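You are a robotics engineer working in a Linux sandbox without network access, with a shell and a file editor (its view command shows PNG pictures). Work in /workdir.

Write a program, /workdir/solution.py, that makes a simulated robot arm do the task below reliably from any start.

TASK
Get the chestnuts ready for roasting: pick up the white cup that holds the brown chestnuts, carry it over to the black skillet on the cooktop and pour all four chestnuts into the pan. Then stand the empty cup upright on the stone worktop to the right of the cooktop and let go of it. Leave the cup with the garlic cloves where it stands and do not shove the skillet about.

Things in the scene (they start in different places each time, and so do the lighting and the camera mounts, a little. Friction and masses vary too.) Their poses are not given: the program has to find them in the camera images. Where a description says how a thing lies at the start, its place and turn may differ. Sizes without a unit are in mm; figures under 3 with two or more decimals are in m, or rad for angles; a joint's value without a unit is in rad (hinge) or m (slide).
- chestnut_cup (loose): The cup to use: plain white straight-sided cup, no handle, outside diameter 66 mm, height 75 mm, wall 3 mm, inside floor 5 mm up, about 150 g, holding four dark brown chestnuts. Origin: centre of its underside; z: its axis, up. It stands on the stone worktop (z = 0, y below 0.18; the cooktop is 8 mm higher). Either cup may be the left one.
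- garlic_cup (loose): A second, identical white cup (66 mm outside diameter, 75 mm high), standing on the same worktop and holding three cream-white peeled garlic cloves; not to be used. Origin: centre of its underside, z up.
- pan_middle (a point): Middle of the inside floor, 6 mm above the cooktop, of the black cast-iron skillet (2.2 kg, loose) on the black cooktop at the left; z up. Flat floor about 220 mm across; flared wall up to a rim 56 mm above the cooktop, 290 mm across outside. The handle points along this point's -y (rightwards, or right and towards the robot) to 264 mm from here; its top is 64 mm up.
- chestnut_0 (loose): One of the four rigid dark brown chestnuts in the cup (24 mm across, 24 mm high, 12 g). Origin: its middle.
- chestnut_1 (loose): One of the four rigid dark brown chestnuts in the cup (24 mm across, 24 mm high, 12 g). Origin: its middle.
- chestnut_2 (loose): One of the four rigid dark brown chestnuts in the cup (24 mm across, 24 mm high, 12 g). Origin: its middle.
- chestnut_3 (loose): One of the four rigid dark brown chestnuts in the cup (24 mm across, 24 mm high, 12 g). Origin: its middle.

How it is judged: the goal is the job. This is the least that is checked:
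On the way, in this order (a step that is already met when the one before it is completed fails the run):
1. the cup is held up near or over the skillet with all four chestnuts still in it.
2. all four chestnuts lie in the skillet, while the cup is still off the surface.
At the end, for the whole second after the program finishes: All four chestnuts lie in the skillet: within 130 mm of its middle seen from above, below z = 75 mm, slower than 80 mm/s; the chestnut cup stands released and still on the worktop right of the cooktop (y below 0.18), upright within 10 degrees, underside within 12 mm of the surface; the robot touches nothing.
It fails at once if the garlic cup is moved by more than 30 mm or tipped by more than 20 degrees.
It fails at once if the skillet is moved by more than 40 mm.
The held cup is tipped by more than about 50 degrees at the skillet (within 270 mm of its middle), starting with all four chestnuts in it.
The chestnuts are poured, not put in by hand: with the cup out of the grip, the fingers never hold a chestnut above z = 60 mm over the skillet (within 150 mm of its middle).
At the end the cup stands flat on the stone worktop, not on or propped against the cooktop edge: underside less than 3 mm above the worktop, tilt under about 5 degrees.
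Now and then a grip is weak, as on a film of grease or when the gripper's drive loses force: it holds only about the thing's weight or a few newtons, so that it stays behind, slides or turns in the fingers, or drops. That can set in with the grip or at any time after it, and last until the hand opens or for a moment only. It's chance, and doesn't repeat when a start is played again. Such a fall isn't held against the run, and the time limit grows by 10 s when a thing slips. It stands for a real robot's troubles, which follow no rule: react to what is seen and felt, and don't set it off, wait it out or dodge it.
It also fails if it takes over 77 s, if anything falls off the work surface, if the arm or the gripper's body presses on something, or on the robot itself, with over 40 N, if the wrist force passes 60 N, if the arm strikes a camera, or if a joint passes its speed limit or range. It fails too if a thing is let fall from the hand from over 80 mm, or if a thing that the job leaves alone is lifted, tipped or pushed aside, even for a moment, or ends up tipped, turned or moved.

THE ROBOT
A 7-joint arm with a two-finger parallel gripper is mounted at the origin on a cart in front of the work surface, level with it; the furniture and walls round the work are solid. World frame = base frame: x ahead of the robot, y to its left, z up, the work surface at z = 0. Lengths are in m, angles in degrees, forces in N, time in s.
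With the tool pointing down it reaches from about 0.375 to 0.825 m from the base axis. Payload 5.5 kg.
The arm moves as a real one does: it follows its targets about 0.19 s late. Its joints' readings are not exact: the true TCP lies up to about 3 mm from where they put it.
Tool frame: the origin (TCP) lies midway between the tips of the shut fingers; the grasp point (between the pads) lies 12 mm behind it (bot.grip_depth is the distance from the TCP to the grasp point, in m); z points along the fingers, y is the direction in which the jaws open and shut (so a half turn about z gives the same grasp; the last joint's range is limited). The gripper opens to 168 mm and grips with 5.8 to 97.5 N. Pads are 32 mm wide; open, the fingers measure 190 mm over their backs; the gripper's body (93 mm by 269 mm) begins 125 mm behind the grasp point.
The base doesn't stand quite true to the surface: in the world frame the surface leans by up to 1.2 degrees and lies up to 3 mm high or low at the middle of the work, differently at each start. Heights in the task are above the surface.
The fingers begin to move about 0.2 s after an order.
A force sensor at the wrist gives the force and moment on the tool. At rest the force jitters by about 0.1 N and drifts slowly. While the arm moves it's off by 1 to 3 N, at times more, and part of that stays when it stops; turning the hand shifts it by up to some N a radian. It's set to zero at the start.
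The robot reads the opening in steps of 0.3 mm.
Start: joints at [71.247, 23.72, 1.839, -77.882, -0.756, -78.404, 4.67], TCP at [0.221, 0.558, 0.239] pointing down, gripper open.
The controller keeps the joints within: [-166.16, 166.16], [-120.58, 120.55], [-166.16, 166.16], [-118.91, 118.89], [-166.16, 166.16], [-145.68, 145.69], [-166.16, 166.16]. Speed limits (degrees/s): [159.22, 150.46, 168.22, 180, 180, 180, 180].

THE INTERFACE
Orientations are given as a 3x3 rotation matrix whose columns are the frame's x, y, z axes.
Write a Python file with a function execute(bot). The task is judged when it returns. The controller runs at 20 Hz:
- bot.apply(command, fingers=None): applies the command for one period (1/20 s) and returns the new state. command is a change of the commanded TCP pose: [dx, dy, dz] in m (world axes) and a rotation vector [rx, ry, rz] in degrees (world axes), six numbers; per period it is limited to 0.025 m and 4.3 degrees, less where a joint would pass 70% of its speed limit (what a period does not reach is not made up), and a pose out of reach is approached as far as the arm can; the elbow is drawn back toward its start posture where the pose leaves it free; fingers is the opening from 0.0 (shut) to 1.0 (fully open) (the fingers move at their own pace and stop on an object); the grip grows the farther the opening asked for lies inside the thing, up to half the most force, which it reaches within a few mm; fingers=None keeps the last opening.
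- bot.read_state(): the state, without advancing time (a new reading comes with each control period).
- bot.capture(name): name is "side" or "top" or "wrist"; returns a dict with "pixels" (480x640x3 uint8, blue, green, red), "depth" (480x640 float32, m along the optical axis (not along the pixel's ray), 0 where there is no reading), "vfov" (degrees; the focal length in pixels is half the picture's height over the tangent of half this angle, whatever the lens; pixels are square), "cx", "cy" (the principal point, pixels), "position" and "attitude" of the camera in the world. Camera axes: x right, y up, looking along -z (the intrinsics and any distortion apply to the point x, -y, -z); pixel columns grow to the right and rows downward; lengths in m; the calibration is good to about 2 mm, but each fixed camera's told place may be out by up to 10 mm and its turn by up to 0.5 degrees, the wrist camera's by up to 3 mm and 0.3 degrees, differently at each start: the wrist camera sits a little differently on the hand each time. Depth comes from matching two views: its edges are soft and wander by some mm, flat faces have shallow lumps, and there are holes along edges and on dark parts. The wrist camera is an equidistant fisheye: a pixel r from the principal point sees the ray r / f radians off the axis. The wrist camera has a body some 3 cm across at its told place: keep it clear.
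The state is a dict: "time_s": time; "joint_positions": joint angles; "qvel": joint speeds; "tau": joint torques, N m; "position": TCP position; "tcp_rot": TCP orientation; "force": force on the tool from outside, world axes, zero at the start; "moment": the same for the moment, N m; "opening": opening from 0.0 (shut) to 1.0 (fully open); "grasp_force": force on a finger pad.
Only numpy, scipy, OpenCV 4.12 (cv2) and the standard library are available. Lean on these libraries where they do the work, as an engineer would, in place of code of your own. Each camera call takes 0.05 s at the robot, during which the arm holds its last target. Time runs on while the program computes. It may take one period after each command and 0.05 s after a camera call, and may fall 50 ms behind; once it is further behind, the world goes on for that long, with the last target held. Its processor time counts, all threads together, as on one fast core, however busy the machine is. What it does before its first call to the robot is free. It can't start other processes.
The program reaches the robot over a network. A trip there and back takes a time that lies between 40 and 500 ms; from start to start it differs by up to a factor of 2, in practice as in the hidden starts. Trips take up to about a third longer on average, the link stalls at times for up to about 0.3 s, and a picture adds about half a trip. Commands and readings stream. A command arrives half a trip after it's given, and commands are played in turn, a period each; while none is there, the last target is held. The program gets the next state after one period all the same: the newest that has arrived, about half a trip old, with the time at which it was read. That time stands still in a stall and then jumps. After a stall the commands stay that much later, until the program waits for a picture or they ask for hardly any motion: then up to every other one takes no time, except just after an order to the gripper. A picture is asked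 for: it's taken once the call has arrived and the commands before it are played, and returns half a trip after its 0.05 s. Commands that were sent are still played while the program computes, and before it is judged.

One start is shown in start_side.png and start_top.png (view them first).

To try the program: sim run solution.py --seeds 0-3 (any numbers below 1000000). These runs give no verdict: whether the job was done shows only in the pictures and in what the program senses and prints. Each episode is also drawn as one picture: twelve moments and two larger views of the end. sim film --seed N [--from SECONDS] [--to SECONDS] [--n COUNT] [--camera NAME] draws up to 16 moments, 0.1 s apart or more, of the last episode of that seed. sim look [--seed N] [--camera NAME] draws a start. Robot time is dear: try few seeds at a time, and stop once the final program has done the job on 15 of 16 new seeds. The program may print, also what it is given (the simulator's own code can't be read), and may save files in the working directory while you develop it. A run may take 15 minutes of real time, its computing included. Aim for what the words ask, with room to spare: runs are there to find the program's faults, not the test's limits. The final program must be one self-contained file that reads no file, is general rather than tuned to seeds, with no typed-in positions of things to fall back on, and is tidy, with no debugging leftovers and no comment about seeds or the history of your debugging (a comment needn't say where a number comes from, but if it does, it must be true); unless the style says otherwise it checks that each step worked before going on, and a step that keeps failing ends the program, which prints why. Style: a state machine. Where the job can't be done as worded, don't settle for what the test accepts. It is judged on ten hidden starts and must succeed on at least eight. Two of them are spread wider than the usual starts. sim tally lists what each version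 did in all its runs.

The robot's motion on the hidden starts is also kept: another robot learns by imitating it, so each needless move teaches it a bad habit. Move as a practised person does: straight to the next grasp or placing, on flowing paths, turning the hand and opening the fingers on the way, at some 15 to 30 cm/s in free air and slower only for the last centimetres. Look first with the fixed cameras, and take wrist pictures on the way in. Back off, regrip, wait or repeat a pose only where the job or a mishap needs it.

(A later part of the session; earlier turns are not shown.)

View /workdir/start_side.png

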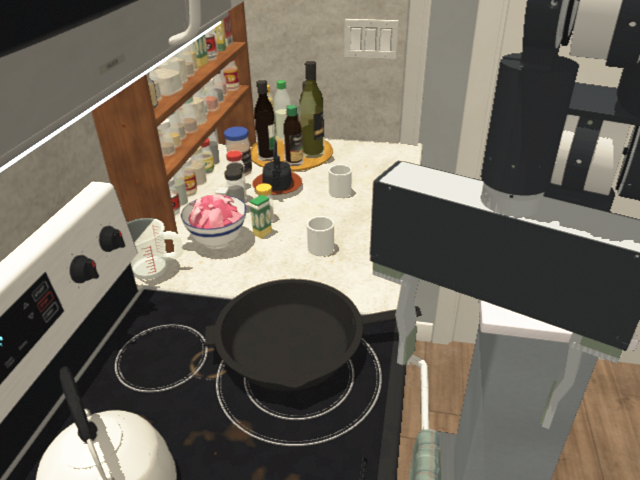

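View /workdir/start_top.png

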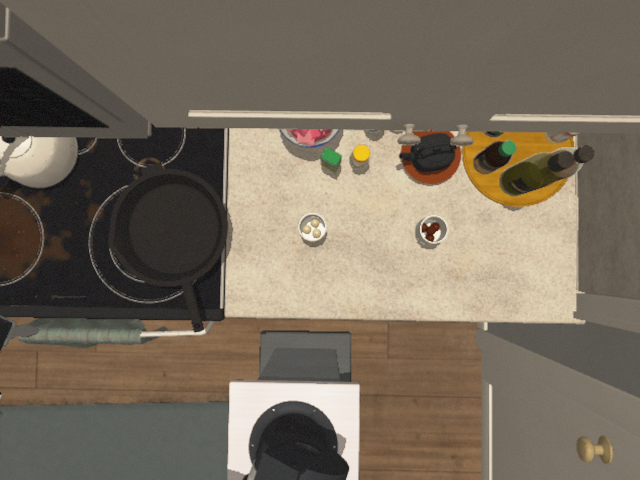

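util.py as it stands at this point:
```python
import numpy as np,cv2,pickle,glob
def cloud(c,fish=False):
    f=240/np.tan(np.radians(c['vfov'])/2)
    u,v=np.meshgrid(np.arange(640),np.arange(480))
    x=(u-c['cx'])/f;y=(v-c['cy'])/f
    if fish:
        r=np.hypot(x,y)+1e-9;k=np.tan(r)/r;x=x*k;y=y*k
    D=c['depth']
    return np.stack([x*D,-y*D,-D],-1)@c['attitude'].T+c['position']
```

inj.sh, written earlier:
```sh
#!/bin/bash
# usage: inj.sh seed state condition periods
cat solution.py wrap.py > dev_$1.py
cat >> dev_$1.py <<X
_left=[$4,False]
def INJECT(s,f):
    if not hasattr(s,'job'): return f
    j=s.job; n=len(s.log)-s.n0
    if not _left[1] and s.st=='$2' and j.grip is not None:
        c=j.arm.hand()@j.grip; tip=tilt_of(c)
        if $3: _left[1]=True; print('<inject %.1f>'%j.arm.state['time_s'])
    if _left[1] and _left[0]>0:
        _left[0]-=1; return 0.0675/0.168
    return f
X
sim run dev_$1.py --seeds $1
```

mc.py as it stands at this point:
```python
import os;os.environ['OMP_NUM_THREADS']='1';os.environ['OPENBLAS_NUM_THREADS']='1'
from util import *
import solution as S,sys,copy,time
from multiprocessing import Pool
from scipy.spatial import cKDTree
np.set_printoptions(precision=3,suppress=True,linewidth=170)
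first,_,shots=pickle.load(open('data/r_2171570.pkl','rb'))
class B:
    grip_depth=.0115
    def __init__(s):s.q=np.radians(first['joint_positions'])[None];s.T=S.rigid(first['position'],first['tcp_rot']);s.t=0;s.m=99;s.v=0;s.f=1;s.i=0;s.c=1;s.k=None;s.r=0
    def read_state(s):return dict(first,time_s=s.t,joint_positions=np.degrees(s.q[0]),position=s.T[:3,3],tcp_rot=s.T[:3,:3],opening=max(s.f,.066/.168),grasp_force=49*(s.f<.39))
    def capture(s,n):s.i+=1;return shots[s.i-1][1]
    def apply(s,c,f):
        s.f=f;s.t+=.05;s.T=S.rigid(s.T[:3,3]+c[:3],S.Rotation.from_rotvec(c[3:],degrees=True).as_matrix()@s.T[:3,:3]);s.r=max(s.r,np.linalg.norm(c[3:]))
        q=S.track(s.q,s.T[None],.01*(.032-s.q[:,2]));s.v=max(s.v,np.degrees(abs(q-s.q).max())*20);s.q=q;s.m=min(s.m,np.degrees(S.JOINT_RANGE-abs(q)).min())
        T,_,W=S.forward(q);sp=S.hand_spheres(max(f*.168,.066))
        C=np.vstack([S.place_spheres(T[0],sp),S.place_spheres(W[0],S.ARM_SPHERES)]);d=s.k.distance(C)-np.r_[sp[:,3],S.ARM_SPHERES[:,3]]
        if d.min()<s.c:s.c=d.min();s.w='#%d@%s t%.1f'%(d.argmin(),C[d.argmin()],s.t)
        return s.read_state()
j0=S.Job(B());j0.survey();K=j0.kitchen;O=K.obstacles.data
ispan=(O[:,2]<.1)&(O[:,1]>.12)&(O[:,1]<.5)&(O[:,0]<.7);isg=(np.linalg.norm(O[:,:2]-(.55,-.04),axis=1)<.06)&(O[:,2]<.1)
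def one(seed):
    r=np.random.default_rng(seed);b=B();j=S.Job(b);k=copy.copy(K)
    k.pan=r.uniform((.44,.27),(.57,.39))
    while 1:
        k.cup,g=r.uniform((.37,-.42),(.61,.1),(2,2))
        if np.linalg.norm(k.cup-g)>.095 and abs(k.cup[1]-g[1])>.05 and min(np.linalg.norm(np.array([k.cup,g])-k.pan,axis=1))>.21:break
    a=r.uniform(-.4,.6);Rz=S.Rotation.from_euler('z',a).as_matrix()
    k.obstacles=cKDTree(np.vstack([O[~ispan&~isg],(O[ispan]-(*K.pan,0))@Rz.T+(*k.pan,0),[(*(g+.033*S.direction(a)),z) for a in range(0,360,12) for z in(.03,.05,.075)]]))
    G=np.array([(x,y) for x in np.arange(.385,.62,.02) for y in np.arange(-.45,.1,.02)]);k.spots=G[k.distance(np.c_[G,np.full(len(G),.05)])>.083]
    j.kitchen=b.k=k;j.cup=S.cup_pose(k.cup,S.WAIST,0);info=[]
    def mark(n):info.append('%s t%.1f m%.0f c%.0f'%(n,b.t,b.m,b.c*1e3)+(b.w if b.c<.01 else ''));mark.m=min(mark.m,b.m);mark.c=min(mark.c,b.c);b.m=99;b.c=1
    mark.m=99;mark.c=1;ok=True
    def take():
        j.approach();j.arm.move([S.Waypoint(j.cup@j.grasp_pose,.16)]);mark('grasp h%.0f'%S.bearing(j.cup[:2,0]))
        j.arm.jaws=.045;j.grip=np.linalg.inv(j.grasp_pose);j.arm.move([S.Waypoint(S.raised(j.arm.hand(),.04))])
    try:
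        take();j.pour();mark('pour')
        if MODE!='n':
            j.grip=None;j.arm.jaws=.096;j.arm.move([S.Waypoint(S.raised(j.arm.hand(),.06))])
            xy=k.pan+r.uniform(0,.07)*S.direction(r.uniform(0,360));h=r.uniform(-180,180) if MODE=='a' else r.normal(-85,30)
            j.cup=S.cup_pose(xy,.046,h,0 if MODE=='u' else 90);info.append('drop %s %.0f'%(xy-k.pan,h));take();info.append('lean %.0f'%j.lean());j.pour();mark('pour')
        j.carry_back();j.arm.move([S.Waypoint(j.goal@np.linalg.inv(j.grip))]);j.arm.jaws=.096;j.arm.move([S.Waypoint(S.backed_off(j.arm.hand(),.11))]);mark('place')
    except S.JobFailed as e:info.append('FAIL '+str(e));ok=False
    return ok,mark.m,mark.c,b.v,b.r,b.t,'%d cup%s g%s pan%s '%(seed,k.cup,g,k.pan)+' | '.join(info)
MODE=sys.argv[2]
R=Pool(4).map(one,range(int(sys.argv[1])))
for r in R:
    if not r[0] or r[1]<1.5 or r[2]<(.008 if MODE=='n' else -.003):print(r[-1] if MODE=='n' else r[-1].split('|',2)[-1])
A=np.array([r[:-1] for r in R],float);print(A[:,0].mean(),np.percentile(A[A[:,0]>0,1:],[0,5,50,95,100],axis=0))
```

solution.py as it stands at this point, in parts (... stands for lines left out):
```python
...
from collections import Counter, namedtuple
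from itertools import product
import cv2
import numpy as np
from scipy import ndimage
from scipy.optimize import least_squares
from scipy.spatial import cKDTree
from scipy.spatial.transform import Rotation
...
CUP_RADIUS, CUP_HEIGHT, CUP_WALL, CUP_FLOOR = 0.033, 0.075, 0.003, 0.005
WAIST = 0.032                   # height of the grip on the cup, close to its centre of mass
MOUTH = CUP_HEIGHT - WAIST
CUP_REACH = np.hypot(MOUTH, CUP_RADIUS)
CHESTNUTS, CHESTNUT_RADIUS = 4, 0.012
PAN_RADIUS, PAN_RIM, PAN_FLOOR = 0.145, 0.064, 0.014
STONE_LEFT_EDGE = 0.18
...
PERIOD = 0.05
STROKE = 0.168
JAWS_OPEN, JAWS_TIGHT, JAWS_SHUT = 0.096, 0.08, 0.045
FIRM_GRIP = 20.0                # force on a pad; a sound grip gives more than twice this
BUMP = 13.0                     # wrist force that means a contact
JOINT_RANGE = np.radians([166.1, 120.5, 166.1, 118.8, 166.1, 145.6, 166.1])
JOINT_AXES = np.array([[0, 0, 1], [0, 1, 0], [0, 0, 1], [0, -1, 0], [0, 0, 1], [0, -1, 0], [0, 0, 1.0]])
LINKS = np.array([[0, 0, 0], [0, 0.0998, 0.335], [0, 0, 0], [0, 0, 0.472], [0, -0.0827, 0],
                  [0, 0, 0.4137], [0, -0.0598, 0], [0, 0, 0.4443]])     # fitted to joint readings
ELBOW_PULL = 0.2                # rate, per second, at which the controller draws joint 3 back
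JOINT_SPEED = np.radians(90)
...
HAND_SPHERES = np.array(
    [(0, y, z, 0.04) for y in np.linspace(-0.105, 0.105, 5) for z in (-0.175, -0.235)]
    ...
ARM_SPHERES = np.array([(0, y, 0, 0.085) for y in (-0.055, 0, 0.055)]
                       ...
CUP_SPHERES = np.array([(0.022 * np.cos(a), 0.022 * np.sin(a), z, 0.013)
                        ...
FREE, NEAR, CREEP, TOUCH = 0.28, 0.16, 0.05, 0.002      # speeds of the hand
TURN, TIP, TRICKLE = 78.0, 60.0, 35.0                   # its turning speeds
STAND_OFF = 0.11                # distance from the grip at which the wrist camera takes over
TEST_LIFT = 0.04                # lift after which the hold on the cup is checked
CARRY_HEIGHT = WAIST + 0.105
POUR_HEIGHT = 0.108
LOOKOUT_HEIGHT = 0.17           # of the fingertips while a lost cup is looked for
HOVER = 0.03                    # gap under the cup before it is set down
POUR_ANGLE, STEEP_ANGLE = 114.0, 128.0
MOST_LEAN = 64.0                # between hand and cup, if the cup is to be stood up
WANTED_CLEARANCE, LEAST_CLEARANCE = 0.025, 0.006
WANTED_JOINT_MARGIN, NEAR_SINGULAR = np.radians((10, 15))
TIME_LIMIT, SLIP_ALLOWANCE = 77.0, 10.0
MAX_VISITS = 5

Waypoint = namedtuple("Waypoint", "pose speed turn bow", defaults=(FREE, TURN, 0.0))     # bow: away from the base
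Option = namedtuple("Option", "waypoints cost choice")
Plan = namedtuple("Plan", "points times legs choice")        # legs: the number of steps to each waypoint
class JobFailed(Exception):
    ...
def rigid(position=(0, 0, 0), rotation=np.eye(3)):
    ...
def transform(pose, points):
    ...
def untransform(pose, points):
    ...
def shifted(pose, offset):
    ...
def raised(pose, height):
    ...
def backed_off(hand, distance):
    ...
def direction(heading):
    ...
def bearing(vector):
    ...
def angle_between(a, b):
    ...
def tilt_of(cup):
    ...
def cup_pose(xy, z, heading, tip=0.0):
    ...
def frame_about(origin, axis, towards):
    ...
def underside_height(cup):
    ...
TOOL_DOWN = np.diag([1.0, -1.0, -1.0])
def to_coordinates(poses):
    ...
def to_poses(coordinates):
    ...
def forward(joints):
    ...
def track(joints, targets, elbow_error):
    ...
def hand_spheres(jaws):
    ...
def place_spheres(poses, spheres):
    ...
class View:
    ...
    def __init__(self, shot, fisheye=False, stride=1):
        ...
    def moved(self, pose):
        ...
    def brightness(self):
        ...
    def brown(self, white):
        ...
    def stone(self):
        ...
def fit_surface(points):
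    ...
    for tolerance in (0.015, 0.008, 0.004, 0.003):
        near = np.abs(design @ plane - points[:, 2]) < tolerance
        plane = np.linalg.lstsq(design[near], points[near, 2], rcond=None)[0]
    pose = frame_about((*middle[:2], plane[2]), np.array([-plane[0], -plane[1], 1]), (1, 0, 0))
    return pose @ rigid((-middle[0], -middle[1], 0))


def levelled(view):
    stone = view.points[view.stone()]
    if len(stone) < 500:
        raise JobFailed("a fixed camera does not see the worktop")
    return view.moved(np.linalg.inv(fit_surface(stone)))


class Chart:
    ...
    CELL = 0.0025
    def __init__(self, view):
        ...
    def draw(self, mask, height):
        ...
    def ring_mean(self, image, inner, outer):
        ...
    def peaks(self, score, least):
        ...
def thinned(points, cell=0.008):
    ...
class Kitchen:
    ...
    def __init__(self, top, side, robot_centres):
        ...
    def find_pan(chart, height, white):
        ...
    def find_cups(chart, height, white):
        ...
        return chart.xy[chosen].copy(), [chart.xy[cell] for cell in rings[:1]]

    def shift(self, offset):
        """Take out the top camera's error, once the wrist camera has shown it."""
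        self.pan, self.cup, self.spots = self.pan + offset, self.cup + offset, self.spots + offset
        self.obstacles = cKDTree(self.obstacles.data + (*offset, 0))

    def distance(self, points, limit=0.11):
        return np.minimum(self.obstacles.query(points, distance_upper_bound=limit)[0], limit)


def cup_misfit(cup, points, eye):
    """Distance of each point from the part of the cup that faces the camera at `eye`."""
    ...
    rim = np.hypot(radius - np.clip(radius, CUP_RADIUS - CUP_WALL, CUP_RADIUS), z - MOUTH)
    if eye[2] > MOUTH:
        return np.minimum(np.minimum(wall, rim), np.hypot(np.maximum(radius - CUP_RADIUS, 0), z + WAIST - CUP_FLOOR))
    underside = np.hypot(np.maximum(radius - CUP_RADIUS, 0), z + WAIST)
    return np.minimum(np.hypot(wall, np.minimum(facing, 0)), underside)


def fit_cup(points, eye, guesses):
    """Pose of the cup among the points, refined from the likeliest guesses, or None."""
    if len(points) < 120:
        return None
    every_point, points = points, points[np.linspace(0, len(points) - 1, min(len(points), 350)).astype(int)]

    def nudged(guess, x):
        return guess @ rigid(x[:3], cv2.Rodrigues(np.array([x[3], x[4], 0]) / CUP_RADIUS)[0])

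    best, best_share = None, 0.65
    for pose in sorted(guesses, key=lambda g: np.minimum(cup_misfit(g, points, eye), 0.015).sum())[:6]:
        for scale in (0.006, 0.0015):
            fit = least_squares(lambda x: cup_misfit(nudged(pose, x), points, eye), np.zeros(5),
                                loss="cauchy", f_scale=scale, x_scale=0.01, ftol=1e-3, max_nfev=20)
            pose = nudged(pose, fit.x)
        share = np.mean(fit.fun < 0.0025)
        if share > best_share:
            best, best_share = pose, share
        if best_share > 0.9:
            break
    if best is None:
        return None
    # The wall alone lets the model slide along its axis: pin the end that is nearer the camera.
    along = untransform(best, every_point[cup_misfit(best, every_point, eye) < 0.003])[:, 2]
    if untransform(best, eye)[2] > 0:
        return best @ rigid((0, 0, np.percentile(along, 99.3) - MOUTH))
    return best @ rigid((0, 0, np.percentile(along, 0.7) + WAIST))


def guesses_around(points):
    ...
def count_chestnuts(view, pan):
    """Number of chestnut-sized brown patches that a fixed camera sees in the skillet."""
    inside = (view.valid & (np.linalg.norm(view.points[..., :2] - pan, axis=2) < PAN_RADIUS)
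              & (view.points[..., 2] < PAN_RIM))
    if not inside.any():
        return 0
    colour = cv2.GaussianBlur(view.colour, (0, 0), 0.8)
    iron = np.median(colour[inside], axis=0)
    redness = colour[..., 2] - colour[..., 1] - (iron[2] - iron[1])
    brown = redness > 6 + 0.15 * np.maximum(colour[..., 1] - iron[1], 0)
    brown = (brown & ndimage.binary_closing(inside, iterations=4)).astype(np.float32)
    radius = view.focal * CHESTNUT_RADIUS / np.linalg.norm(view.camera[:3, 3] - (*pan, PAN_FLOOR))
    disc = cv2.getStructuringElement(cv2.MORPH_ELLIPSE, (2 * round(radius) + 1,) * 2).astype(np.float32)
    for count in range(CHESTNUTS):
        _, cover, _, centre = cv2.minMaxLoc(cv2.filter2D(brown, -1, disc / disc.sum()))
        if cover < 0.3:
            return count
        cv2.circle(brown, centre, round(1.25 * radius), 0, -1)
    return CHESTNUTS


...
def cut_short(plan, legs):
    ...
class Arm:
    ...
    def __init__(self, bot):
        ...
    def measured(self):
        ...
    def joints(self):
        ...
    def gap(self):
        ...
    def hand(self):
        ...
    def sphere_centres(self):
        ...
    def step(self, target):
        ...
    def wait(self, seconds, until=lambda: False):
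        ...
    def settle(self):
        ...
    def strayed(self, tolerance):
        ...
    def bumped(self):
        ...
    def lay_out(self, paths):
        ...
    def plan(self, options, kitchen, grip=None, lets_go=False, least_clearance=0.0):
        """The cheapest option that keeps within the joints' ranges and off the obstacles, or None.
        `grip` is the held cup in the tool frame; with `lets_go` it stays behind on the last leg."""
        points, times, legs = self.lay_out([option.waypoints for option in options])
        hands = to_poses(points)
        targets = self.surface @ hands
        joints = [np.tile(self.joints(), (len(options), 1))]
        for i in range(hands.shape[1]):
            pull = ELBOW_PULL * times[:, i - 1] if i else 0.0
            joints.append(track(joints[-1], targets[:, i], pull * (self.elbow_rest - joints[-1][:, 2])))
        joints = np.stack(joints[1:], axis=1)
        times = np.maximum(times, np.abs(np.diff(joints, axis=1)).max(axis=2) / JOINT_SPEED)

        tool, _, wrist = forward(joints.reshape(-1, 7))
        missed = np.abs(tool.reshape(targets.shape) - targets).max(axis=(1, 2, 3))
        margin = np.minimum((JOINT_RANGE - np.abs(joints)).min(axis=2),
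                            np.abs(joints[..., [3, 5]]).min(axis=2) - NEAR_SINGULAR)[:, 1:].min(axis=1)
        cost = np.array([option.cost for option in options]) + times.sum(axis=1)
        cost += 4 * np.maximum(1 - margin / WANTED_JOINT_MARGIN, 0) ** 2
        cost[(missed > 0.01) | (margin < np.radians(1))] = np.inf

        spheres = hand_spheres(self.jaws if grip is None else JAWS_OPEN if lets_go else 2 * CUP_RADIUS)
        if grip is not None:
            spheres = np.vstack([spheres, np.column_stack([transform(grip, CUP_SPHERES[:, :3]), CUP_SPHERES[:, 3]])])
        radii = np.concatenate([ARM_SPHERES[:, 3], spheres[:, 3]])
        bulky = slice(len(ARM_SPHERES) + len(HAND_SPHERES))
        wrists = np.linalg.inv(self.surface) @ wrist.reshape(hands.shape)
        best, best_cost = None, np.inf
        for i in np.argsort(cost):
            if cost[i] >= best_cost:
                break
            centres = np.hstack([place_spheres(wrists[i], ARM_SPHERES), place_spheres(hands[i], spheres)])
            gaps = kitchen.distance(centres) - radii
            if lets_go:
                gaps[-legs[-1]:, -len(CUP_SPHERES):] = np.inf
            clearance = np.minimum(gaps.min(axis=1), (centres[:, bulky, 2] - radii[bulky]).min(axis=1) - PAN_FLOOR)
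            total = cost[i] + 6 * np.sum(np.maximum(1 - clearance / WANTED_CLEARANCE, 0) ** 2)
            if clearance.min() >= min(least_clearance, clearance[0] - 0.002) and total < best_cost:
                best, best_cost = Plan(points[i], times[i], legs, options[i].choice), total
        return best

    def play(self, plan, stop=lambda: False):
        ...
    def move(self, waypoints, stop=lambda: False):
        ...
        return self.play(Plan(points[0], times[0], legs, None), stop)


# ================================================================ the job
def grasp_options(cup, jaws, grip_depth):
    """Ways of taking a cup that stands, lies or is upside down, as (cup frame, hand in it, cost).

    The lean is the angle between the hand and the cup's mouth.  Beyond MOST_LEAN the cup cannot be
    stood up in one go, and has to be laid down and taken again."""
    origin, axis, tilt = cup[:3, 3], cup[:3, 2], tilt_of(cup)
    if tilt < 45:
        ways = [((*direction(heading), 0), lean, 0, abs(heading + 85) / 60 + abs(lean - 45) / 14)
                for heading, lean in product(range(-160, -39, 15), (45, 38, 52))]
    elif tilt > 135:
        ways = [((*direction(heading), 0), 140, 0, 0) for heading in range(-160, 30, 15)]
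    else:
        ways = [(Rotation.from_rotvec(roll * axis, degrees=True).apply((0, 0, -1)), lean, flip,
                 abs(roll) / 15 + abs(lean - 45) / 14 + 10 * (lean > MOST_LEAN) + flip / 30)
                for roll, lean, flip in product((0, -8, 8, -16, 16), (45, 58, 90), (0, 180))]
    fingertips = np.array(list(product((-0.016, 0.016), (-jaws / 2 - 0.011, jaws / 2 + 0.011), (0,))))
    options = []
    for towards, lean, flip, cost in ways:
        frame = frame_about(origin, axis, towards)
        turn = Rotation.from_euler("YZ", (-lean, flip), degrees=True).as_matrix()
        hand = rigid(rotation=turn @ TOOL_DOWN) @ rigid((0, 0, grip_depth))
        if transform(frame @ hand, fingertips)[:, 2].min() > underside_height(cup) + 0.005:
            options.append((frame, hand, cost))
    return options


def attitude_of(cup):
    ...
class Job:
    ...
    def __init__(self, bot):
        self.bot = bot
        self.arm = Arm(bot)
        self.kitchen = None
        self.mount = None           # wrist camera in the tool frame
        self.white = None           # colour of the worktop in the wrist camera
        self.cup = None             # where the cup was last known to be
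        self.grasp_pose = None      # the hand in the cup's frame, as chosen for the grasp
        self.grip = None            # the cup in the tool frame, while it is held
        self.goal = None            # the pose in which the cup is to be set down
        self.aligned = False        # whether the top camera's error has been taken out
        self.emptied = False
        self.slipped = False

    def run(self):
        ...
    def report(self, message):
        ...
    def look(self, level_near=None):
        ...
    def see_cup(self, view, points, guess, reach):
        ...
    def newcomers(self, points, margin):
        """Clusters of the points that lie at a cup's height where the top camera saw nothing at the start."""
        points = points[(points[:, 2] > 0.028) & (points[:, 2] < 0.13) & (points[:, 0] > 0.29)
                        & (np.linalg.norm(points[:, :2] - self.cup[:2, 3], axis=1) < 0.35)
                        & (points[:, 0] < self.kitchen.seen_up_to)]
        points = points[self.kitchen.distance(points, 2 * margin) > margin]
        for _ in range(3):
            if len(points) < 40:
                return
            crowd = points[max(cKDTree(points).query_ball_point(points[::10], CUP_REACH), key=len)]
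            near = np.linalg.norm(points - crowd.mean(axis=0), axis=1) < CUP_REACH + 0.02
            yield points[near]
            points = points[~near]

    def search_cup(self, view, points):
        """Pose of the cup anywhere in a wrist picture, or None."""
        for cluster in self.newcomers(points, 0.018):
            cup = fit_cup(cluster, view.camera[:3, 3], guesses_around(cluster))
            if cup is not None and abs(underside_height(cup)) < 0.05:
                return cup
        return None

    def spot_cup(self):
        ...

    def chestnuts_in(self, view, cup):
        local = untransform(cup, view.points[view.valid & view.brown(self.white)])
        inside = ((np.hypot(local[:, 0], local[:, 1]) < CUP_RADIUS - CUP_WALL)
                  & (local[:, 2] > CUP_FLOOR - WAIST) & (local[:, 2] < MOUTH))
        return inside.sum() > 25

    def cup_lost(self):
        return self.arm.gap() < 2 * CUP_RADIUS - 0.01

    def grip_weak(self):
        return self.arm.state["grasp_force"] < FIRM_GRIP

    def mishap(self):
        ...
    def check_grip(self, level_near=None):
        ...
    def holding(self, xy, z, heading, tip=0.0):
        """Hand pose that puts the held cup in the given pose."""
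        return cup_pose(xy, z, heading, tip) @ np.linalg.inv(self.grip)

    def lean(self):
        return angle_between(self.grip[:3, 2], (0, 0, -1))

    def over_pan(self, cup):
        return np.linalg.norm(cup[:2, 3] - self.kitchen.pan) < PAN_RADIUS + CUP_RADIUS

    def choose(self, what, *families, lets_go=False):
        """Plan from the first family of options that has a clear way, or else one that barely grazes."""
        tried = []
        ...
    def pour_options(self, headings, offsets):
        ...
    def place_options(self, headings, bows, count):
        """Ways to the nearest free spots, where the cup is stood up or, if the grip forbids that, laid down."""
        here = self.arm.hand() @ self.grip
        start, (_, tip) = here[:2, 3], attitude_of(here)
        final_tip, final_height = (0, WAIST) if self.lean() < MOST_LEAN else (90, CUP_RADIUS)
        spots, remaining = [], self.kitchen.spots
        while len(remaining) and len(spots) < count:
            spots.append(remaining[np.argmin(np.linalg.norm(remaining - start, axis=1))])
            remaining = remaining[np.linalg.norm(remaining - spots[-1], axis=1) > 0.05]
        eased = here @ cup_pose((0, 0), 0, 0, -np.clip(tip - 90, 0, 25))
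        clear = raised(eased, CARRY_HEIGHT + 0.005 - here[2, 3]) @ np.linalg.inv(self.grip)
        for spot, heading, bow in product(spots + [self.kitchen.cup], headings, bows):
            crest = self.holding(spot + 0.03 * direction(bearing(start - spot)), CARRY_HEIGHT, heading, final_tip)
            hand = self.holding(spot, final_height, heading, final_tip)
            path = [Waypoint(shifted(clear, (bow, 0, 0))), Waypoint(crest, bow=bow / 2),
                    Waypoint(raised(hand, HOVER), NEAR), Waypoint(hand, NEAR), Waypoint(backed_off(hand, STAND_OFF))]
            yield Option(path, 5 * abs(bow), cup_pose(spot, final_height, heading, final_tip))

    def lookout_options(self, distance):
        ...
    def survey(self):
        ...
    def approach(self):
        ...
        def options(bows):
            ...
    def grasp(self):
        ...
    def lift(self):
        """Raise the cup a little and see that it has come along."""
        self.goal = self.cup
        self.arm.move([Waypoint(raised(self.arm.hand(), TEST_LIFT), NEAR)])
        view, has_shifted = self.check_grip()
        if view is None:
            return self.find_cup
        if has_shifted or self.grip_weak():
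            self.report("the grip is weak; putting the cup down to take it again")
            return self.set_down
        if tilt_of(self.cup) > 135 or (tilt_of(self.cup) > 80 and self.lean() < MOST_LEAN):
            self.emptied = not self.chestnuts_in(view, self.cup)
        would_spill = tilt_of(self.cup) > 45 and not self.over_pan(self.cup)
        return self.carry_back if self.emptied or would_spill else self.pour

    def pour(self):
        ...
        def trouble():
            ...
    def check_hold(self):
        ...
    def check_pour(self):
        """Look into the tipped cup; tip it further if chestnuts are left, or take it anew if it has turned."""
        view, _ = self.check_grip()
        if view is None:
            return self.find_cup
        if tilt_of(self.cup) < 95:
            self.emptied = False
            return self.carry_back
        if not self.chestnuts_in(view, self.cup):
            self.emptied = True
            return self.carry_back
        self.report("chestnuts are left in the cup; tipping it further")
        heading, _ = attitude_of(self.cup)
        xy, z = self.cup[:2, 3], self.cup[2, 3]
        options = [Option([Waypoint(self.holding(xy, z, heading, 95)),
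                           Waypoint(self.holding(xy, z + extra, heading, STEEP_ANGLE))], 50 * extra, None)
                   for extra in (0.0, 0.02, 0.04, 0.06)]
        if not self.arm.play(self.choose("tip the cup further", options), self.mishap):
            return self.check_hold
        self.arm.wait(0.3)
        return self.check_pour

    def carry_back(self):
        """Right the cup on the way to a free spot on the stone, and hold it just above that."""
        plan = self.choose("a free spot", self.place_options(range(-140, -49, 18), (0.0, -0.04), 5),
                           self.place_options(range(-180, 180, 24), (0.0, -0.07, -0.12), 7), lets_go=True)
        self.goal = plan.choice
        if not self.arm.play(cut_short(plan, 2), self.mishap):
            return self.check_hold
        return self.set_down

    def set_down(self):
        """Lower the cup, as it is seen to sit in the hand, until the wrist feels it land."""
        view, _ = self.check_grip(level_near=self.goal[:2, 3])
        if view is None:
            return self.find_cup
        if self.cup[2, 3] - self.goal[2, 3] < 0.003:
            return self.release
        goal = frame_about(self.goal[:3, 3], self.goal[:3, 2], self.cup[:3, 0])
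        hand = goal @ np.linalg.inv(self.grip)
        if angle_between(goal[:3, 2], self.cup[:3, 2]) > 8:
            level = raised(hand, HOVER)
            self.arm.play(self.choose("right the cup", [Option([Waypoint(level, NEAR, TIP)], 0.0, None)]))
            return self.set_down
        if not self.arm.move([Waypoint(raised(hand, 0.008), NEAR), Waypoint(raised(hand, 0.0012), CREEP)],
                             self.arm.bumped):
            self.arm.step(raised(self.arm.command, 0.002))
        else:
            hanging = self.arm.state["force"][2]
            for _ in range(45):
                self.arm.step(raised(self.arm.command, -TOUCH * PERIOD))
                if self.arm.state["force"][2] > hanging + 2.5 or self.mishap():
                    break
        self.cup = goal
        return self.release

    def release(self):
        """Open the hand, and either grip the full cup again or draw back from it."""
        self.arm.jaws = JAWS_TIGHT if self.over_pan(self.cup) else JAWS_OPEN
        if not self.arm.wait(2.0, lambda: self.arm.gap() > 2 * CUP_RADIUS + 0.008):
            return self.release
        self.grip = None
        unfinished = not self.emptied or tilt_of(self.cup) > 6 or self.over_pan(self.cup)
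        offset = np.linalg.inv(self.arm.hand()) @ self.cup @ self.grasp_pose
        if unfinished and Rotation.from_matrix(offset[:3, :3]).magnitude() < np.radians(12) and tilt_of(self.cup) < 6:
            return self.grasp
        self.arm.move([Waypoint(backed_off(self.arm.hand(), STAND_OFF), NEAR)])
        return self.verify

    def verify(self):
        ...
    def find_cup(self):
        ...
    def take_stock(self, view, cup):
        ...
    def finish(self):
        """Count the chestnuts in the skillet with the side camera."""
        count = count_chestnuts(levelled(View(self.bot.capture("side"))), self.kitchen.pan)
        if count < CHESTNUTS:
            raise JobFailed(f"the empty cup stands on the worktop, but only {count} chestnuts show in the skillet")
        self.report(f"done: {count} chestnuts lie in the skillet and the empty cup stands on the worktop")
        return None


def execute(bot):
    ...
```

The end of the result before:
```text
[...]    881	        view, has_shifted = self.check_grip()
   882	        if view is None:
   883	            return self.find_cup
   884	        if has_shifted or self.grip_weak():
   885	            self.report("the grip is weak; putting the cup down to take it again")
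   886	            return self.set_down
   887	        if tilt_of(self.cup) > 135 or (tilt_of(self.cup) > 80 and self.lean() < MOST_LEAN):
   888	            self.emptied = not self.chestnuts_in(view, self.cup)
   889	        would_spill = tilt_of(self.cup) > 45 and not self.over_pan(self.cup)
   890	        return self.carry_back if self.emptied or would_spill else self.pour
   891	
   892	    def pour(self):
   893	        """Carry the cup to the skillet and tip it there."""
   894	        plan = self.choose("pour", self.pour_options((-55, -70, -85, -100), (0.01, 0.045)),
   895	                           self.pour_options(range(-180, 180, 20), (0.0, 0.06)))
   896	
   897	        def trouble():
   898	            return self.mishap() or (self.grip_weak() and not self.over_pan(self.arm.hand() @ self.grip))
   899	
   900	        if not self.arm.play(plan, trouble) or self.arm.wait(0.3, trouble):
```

```bash
cd /workdir; python3 - <<'E'
s=open('solution.py').read()
def rep(a,b):
    global s
    assert s.count(a)==1,(s.count(a),a)
    s=s.replace(a,b)
def between(a,b,new):
    global s
    i=s.index(a);j=s.index(b,i);s=s[:i]+new+s[j:]
rep("< PAN_RADIUS + CUP_RADIUS","< PAN_RADIUS")
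rep("MOST_LEAN = 64.0                # between hand and cup, if the cup is to be stood up","MOST_LEAN = 60.0                # of the hand from the vertical when it puts the cup down\nSELF_RIGHTING = 24.0            # tilt from which a released cup safely rocks upright")
rep("Beyond MOST_LEAN the cup cannot be\n    stood up in one go, and has to be laid down and taken again.","With a large one the cup cannot be\n    stood up in one go, and has to be laid down and taken again.")
rep("        points, times, legs = self.lay_out([option.waypoints","        if not options:\n            return None\n        points, times, legs = self.lay_out([option.waypoints")
rep("        self.goal = None            # the pose in which the cup is to be set down","        self.spot = None            # where the cup is to be set down")
rep('''    def over_pan(self, cup):''','''    def resting_pose(self, spot, heading):
        """The held cup touching the worktop: as upright as the grip allows, or else on its side."""
        tip = max(self.lean() - MOST_LEAN, 0.0)
        cup = cup_pose(spot, 0.0, heading, tip if tip < SELF_RIGHTING else 90)
        return raised(cup, -underside_height(cup))

    def lower(self, hand):
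        """Bring the hand down to about this pose, the last bit until the wrist feels the cup land."""
        path = [Waypoint(raised(hand, 0.008), NEAR), Waypoint(raised(hand, 0.0012), CREEP)]
        if self.arm.move(path, self.arm.bumped):
            hanging = self.arm.state["force"][2]
            for _ in range(round(0.0045 / (TOUCH * PERIOD))):
                self.arm.step(raised(self.arm.command, -TOUCH * PERIOD))
                if self.arm.state["force"][2] > hanging + 2.5 or self.mishap():
                    break
        else:
            self.arm.step(raised(self.arm.command, 0.002))
        self.cup = hand @ self.grip

    def over_pan(self, cup):''')
rep('''        """Ways to the nearest free spots, where the cup is stood up or, if the grip forbids that, laid down."""''','''        """Ways to put the cup down on the nearest free spots."""''')
rep("        final_tip, final_height = (0, WAIST) if self.lean() < MOST_LEAN else (90, CUP_RADIUS)\n","")
between("            crest = self.holding(spot","            path = [Waypoint(shifted(clear",'''            cup = self.resting_pose(spot, heading)
            hand = cup @ np.linalg.inv(self.grip)
            crest = shifted(hand, (*0.03 * direction(bearing(start - spot)), CARRY_HEIGHT - cup[2, 3]))
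''')
rep("5 * abs(bow), cup_pose(spot, final_height, heading, final_tip))","5 * abs(bow), spot)")
rep("self.goal = plan.choice","self.spot = plan.choice")
rep("        self.goal = self.cup\n","        ground = underside_height(self.cup)\n")
rep('''take it again")
            return self.set_down
''','''take it again")
            if underside_height(self.cup) > ground + 0.003:
                self.lower(raised(self.arm.hand(), ground - underside_height(self.arm.hand() @ self.grip)))
            return self.release
''')
between("        view, _ = self.check_grip(level_near=self.goal","    def release",'''        view, _ = self.check_grip(level_near=self.spot)
        if view is None:
            return self.find_cup
        if underside_height(self.cup) < 0.003:
            return self.release
        goal = self.resting_pose(self.spot, attitude_of(self.cup)[0])
        hand = goal @ np.linalg.inv(self.grip)
        if angle_between(goal[:3, 2], self.cup[:3, 2]) > 15:
            options = [Option([Waypoint(raised(hand, height), NEAR, TIP)], 0.0, None) for height in (HOVER, 3 * HOVER)]
            plan = self.arm.plan(options, self.kitchen, self.grip)
            if plan is None:
                return self.carry_back
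            return self.set_down if self.arm.play(plan, self.mishap) else self.check_hold
        self.lower(hand)
        return self.release

''')
rep('''            self.emptied = False
        self.report(f"the cup is at''','''            self.emptied = False
        elif not self.emptied:
            self.emptied = self.chestnuts_in_pan() == CHESTNUTS
        self.report(f"the cup is at''')
rep('''        """Count the chestnuts in the skillet with the side camera."""
        count = count_chestnuts(levelled(View(self.bot.capture("side"))), self.kitchen.pan)
''','''        """Count the chestnuts in the skillet."""
        count = self.chestnuts_in_pan()
''')
rep('''    def cup_lost(self):''','''    def chestnuts_in_pan(self):
        """As many as the side camera shows, or the top camera if it sees more."""
        count = 0
        for name in ("side", "top"):
            if count < CHESTNUTS:
                count = max(count, count_chestnuts(levelled(View(self.bot.capture(name))), self.kitchen.pan))
        return count

    def cup_lost(self):''')
rep('''    if len(stone) < 500:
        raise JobFailed("a fixed camera does not see the worktop")
    return view.moved(np.linalg.inv(fit_surface(stone)))''','''    return view.moved(np.linalg.inv(fit_surface(stone))) if len(stone) > 500 else view''')
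rep('''def levelled(view):
''','''def levelled(view):
    """A fixed camera's view in the surface frame, as far as enough of the worktop shows in it."""
''')
open('solution.py','w').write(s)
E
sed -i 's/j.goal@np/j.resting_pose(j.spot,S.attitude_of(j.arm.hand()@j.grip)[0])@np/' mc.py
python3 - <<'E'
m=open('/workdir/mc.py').read()
m=m.replace("        if MODE!='n':","""        if MODE=='p':
            c=j.arm.hand()@j.grip;h=S.attitude_of(c)[0];sl=r.uniform(0,.035);c=S.cup_pose(c[:2,3],c[2,3],h,r.uniform(0,60))@S.rigid((0,0,-sl));H=j.arm.hand()
            o=np.cross(c[:3,2],H[:3,1]);c=S.frame_about(c[:3,3],c[:3,2],o*np.copysign(1,o@H[:3,2]));j.grip=np.linalg.inv(H)@c;info.append('lean %.0f'%j.lean())
        elif MODE!='n':""")
open('/workdir/mc.py','w').write(m)
E
python3 mc.py 40 p
cat > weak.sh <<'E'
#!/bin/bash
# usage: weak.sh seed state condition padforce  (test only: light grip with the reading masked)
cat solution.py wrap.py > dev_$1.py
cat >> dev_$1.py <<X
_w={'cmd':None,'on':False,'done':False}
def INJECT(s,f):
    if not hasattr(s,'job') or _w['done']: return f
    j=s.job
    if s.st=='lift' and _w['cmd'] is None:
        g=j.arm.gap()-0.0012;H=[]
        for i in range(140):
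            st=s.b.apply(np.zeros(6),g/.168);H.append(g)
            if i>12 and st['grasp_force']<$4+.5: break
            g+=0.00005 if st['grasp_force']>12 else 0.00001
        g=H[-6]
        for k in range(3):
            for i in range(12): st=s.b.apply(np.zeros(6),g/.168)
            print('cal',round(st['grasp_force'],2),end=' ');g+=(st['grasp_force']-$4)/25000
        _w['cmd']=g/.168
        for i in range(12): s.b.apply(np.zeros(6),f)
    n=len(s.log)-s.n0
    if not _w['on'] and s.st=='$2' and j.grip is not None:
        tip=tilt_of(j.arm.hand()@j.grip)
        if $3: _w['on']=True; print('<weak %.1f>'%j.arm.state['time_s'])
    if _w['on']:
        if f>.4: _w['done']=True; _w['on']=False; return f
        if s.log[-1][0]['grasp_force']>.05: return _w['cmd']
    return f
_gw=Job.grip_weak
Job.grip_weak=lambda self: False if _w['on'] else _gw(self)
X
sim run dev_$1.py --seeds $1
E
chmod +x weak.sh; ./weak.sh 16 pour "tip>5" 1.5 & ./inj.sh 14 carry_back "tip<25" 6 & wait
```

```text
1.0 [[ 1.707  0.006 74.145  3.    11.05 ]
 [ 4.308  0.008 80.406  3.2   11.633]
 [ 8.099  0.02  89.65   3.9   13.875]
 [11.941  0.025 92.363  3.9   15.968]
 [14.186  0.025 92.896  3.9   16.35 ]]
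seed 14: ran (17.44 s, 0.73 s of it while the program computed)
  peaks (forces smoothed over 0.04 s; joint_speed as a share of its limit): {'wrist_N': 8.02, 'joint_speed': 0.51}
  printed:
    [approach 0.0] [grasp 4.5] [lift 6.6] [pour 7.3] [check_pour 12.2] [carry_back 12.4] <inject 14.0>
    [check_hold 14.4]  14.4 s: the carry was interrupted
    [find_cup 15.0]  15.0 s: the cup has dropped out of the hand
     15.7 s: the cup is at (0.710, -0.076), tilted 91 degrees, 13 mm above the worktop
    [approach 15.7] Stopped: there is no clear way to the cup.
    data/r_2203940.pkl
seed 14 drawn, picture: /workdir/pics/film_25_14.png
1 run
seed 16: ran (34.58 s, 0.55 s of it while the program computed)
  peaks (forces smoothed over 0.04 s; joint_speed as a share of its limit): {'wrist_N': 7.42, 'joint_speed': 0.51}
  printed:
    [approach 0.0] [grasp 4.7] [lift 6.5] cal 1.72 cal 1.62 cal 1.57 [pour 13.1] <weak 15.3>
    [check_hold 16.7]  16.7 s: the carry was interrupted
    [find_cup 17.6]  17.6 s: the cup has dropped out of the hand
     18.3 s: the cup is at (0.484, 0.334), tilted 0 degrees, 13 mm above the worktop
    [approach 18.3] [grasp 20.6] [lift 22.5] [pour 23.2] [check_pour 26.6] [carry_back 26.9] [set_down 29.6] [release 31.2] [verify 32.7]  32.9 s: the cup is at (0.407, 0.083), tilted 0 degrees, -0 mm above the worktop
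    [finish 32.9]  32.9 s: done: 4 chestnuts lie in the skillet and the empty cup stands on the worktop
    data/r_2205138.pkl
seed 16 drawn, picture: /workdir/pics/film_24_16.png
1 run
```

```bash
cd /workdir; python3 - <<'E'
s=open('solution.py').read()
def rep(a,b):
    global s
    assert s.count(a)==1,(s.count(a),a)
    s=s.replace(a,b)
rep('''        points = points[self.kitchen.distance(points, 2 * margin) > margin]
''','''        points = points[self.kitchen.was_empty(points, margin)]
''')
rep('''    def distance(self, points''','''    def was_empty(self, points, margin):
        """Which points are clear of all that was there at the start, and are not under its tall parts."""
        known = self.obstacles.data
        tall = cKDTree(known[(known[:, 2] > 0.085) & (known[:, 2] < 0.35), :2])
        return ((self.distance(points, 2 * margin) > margin) & (points[:, 0] < self.seen_up_to)
                & (tall.query(points[:, :2], distance_upper_bound=2 * margin)[0] > margin))

    def distance(self, points''')
rep('''< 0.35)
                        & (points[:, 0] < self.kitchen.seen_up_to)]''','''< 0.35)]''')
rep('''        for cluster in self.newcomers(points, 0.018):
            cup = fit_cup(cluster, view.camera[:3, 3], guesses_around(cluster))
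''','''        for cluster in self.newcomers(points, 0.018):
            cup = fit_cup(cluster, view.camera[:3, 3], guesses_around(cluster), least_share=0.8)
''')
rep("def fit_cup(points, eye, guesses):","def fit_cup(points, eye, guesses, least_share=0.65):")
rep("best, best_share = None, 0.65","best, best_share = None, least_share")
open('solution.py','w').write(s)
E
cat > t7.py <<'E'
from util import *
import solution as S,sys
np.set_printoptions(precision=3,suppress=True,linewidth=150)
exec(open('t6.py').read().split('class B')[1].split('pk=')[0].join(['class B','']))
S.Arm.strayed=lambda s,t:False
for f in sorted(glob.glob('data/r_*'))[9:]:
    b=B(f);j=S.Job(b);j.survey();out=[]
    for k in range(3,len(b.shots)):
        if b.shots[k][0]!='wrist':continue
        b.i=k;view,hand,pts=j.look(j.cup[:2,3] if k==3 else None)
        if k==3:j.kitchen.shift(j.see_cup(view,pts,j.cup,.03)[:2,3]-j.kitchen.cup)
        if j.arm.state['grasp_force']>20:continue
        j.cup=hand;c=j.search_cup(view,pts);out.append('None' if c is None else '%s t%.0f'%(c[:3,3],S.tilt_of(c)))
    print(f[9:-4],*out)
E
python3 t7.py; ./inj.sh 14 carry_back "tip<25" 6 & ./inj.sh 17 carry_back "tip<38" 6 & wait
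```

```text
72730 [ 0.474 -0.075  0.032] t1 [0.49  0.085 0.031] t0 [0.489 0.085 0.032] t1 [ 0.474 -0.076  0.032] t0
74568 [ 0.524 -0.007  0.032] t0 [0.497 0.354 0.044] t0 [0.497 0.354 0.045] t0 [0.496 0.355 0.046] t0 [0.496 0.356 0.046] t0 [0.497 0.356 0.046] t0
75242 [ 0.594 -0.232  0.031] t1
89965 [ 0.439 -0.357  0.032] t1 [ 0.44  -0.359  0.032] t1 [0.428 0.011 0.032] t0
90930 [ 0.524 -0.007  0.032] t0 [0.531 0.078 0.032] t1 [0.532 0.078 0.031] t0 [0.551 0.076 0.032] t0
92443 [ 0.594 -0.232  0.032] t1 [0.511 0.315 0.039] t89 [0.511 0.315 0.04 ] t90 [0.512 0.316 0.042] t90 [ 0.602 -0.052  0.032] t0
93620 [ 0.528 -0.14   0.031] t1 None None
97534 [ 0.524 -0.007  0.032] t0 [0.552 0.078 0.032] t1
97911 [ 0.528 -0.141  0.031] t1 None [0.557 0.287 0.045] t1 [0.558 0.29  0.047] t0 [0.55  0.072 0.032] t0
99163 [ 0.574 -0.217  0.032] t0 [0.334 0.071 0.034] t89 [0.314 0.048 0.032] t90
00839 [0.573 0.027 0.032] t0 [0.481 0.31  0.042] t90 None [0.526 0.075 0.031] t0
03940 [ 0.573 -0.218  0.031] t0 None
05138 [ 0.553 -0.276  0.032] t0 [0.484 0.334 0.045] t0 [0.483 0.335 0.045] t0 [0.407 0.083 0.031] t0
seed 14: ran (17.03 s, 0.42 s of it while the program computed)
  peaks (forces smoothed over 0.04 s; joint_speed as a share of its limit): {'wrist_N': 7.87, 'joint_speed': 0.51}
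  printed:
    [approach 0.0] [grasp 4.6] [lift 6.7] [pour 7.4] [check_pour 12.3] [carry_back 12.5] <inject 13.9>
    [check_hold 14.3]  14.3 s: the carry was interrupted
    [find_cup 14.9]  14.9 s: the cup has dropped out of the hand
     15.6 s: the cup is at (0.348, 0.094), tilted 89 degrees, 1 mm above the worktop
    [approach 15.6] Stopped: there is no clear way to the cup.
    data/r_2206966.pkl
seed 14 drawn, picture: /workdir/pics/film_27_14.png
1 run
seed 17: ran (30.77 s, 1.24 s of it while the program computed)
  peaks (forces smoothed over 0.04 s; joint_speed as a share of its limit): {'wrist_N': 7.4, 'joint_speed': 0.51}
  printed:
    [approach 0.0] [grasp 5.2] [lift 7.4] [pour 8.3] [check_pour 13.9] [carry_back 14.1] <inject 15.6>
    [check_hold 16.1]  16.1 s: the carry was interrupted
    [find_cup 16.9]  16.9 s: the cup has dropped out of the hand
     17.7 s: the cup is at (0.483, 0.047), tilted 90 degrees, -0 mm above the worktop
    [approach 17.7] [grasp 18.3] [lift 20.3] [carry_back 21.1] [set_down 24.7] [release 27.4] [verify 28.8]  29.1 s: the cup is at (0.539, -0.423), tilted 1 degrees, -1 mm above the worktop
    [finish 29.1]  29.1 s: done: 4 chestnuts lie in the skillet and the empty cup stands on the worktop
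    data/r_2207481.pkl
seed 17 drawn, picture: /workdir/pics/film_26_17.png
1 run
```

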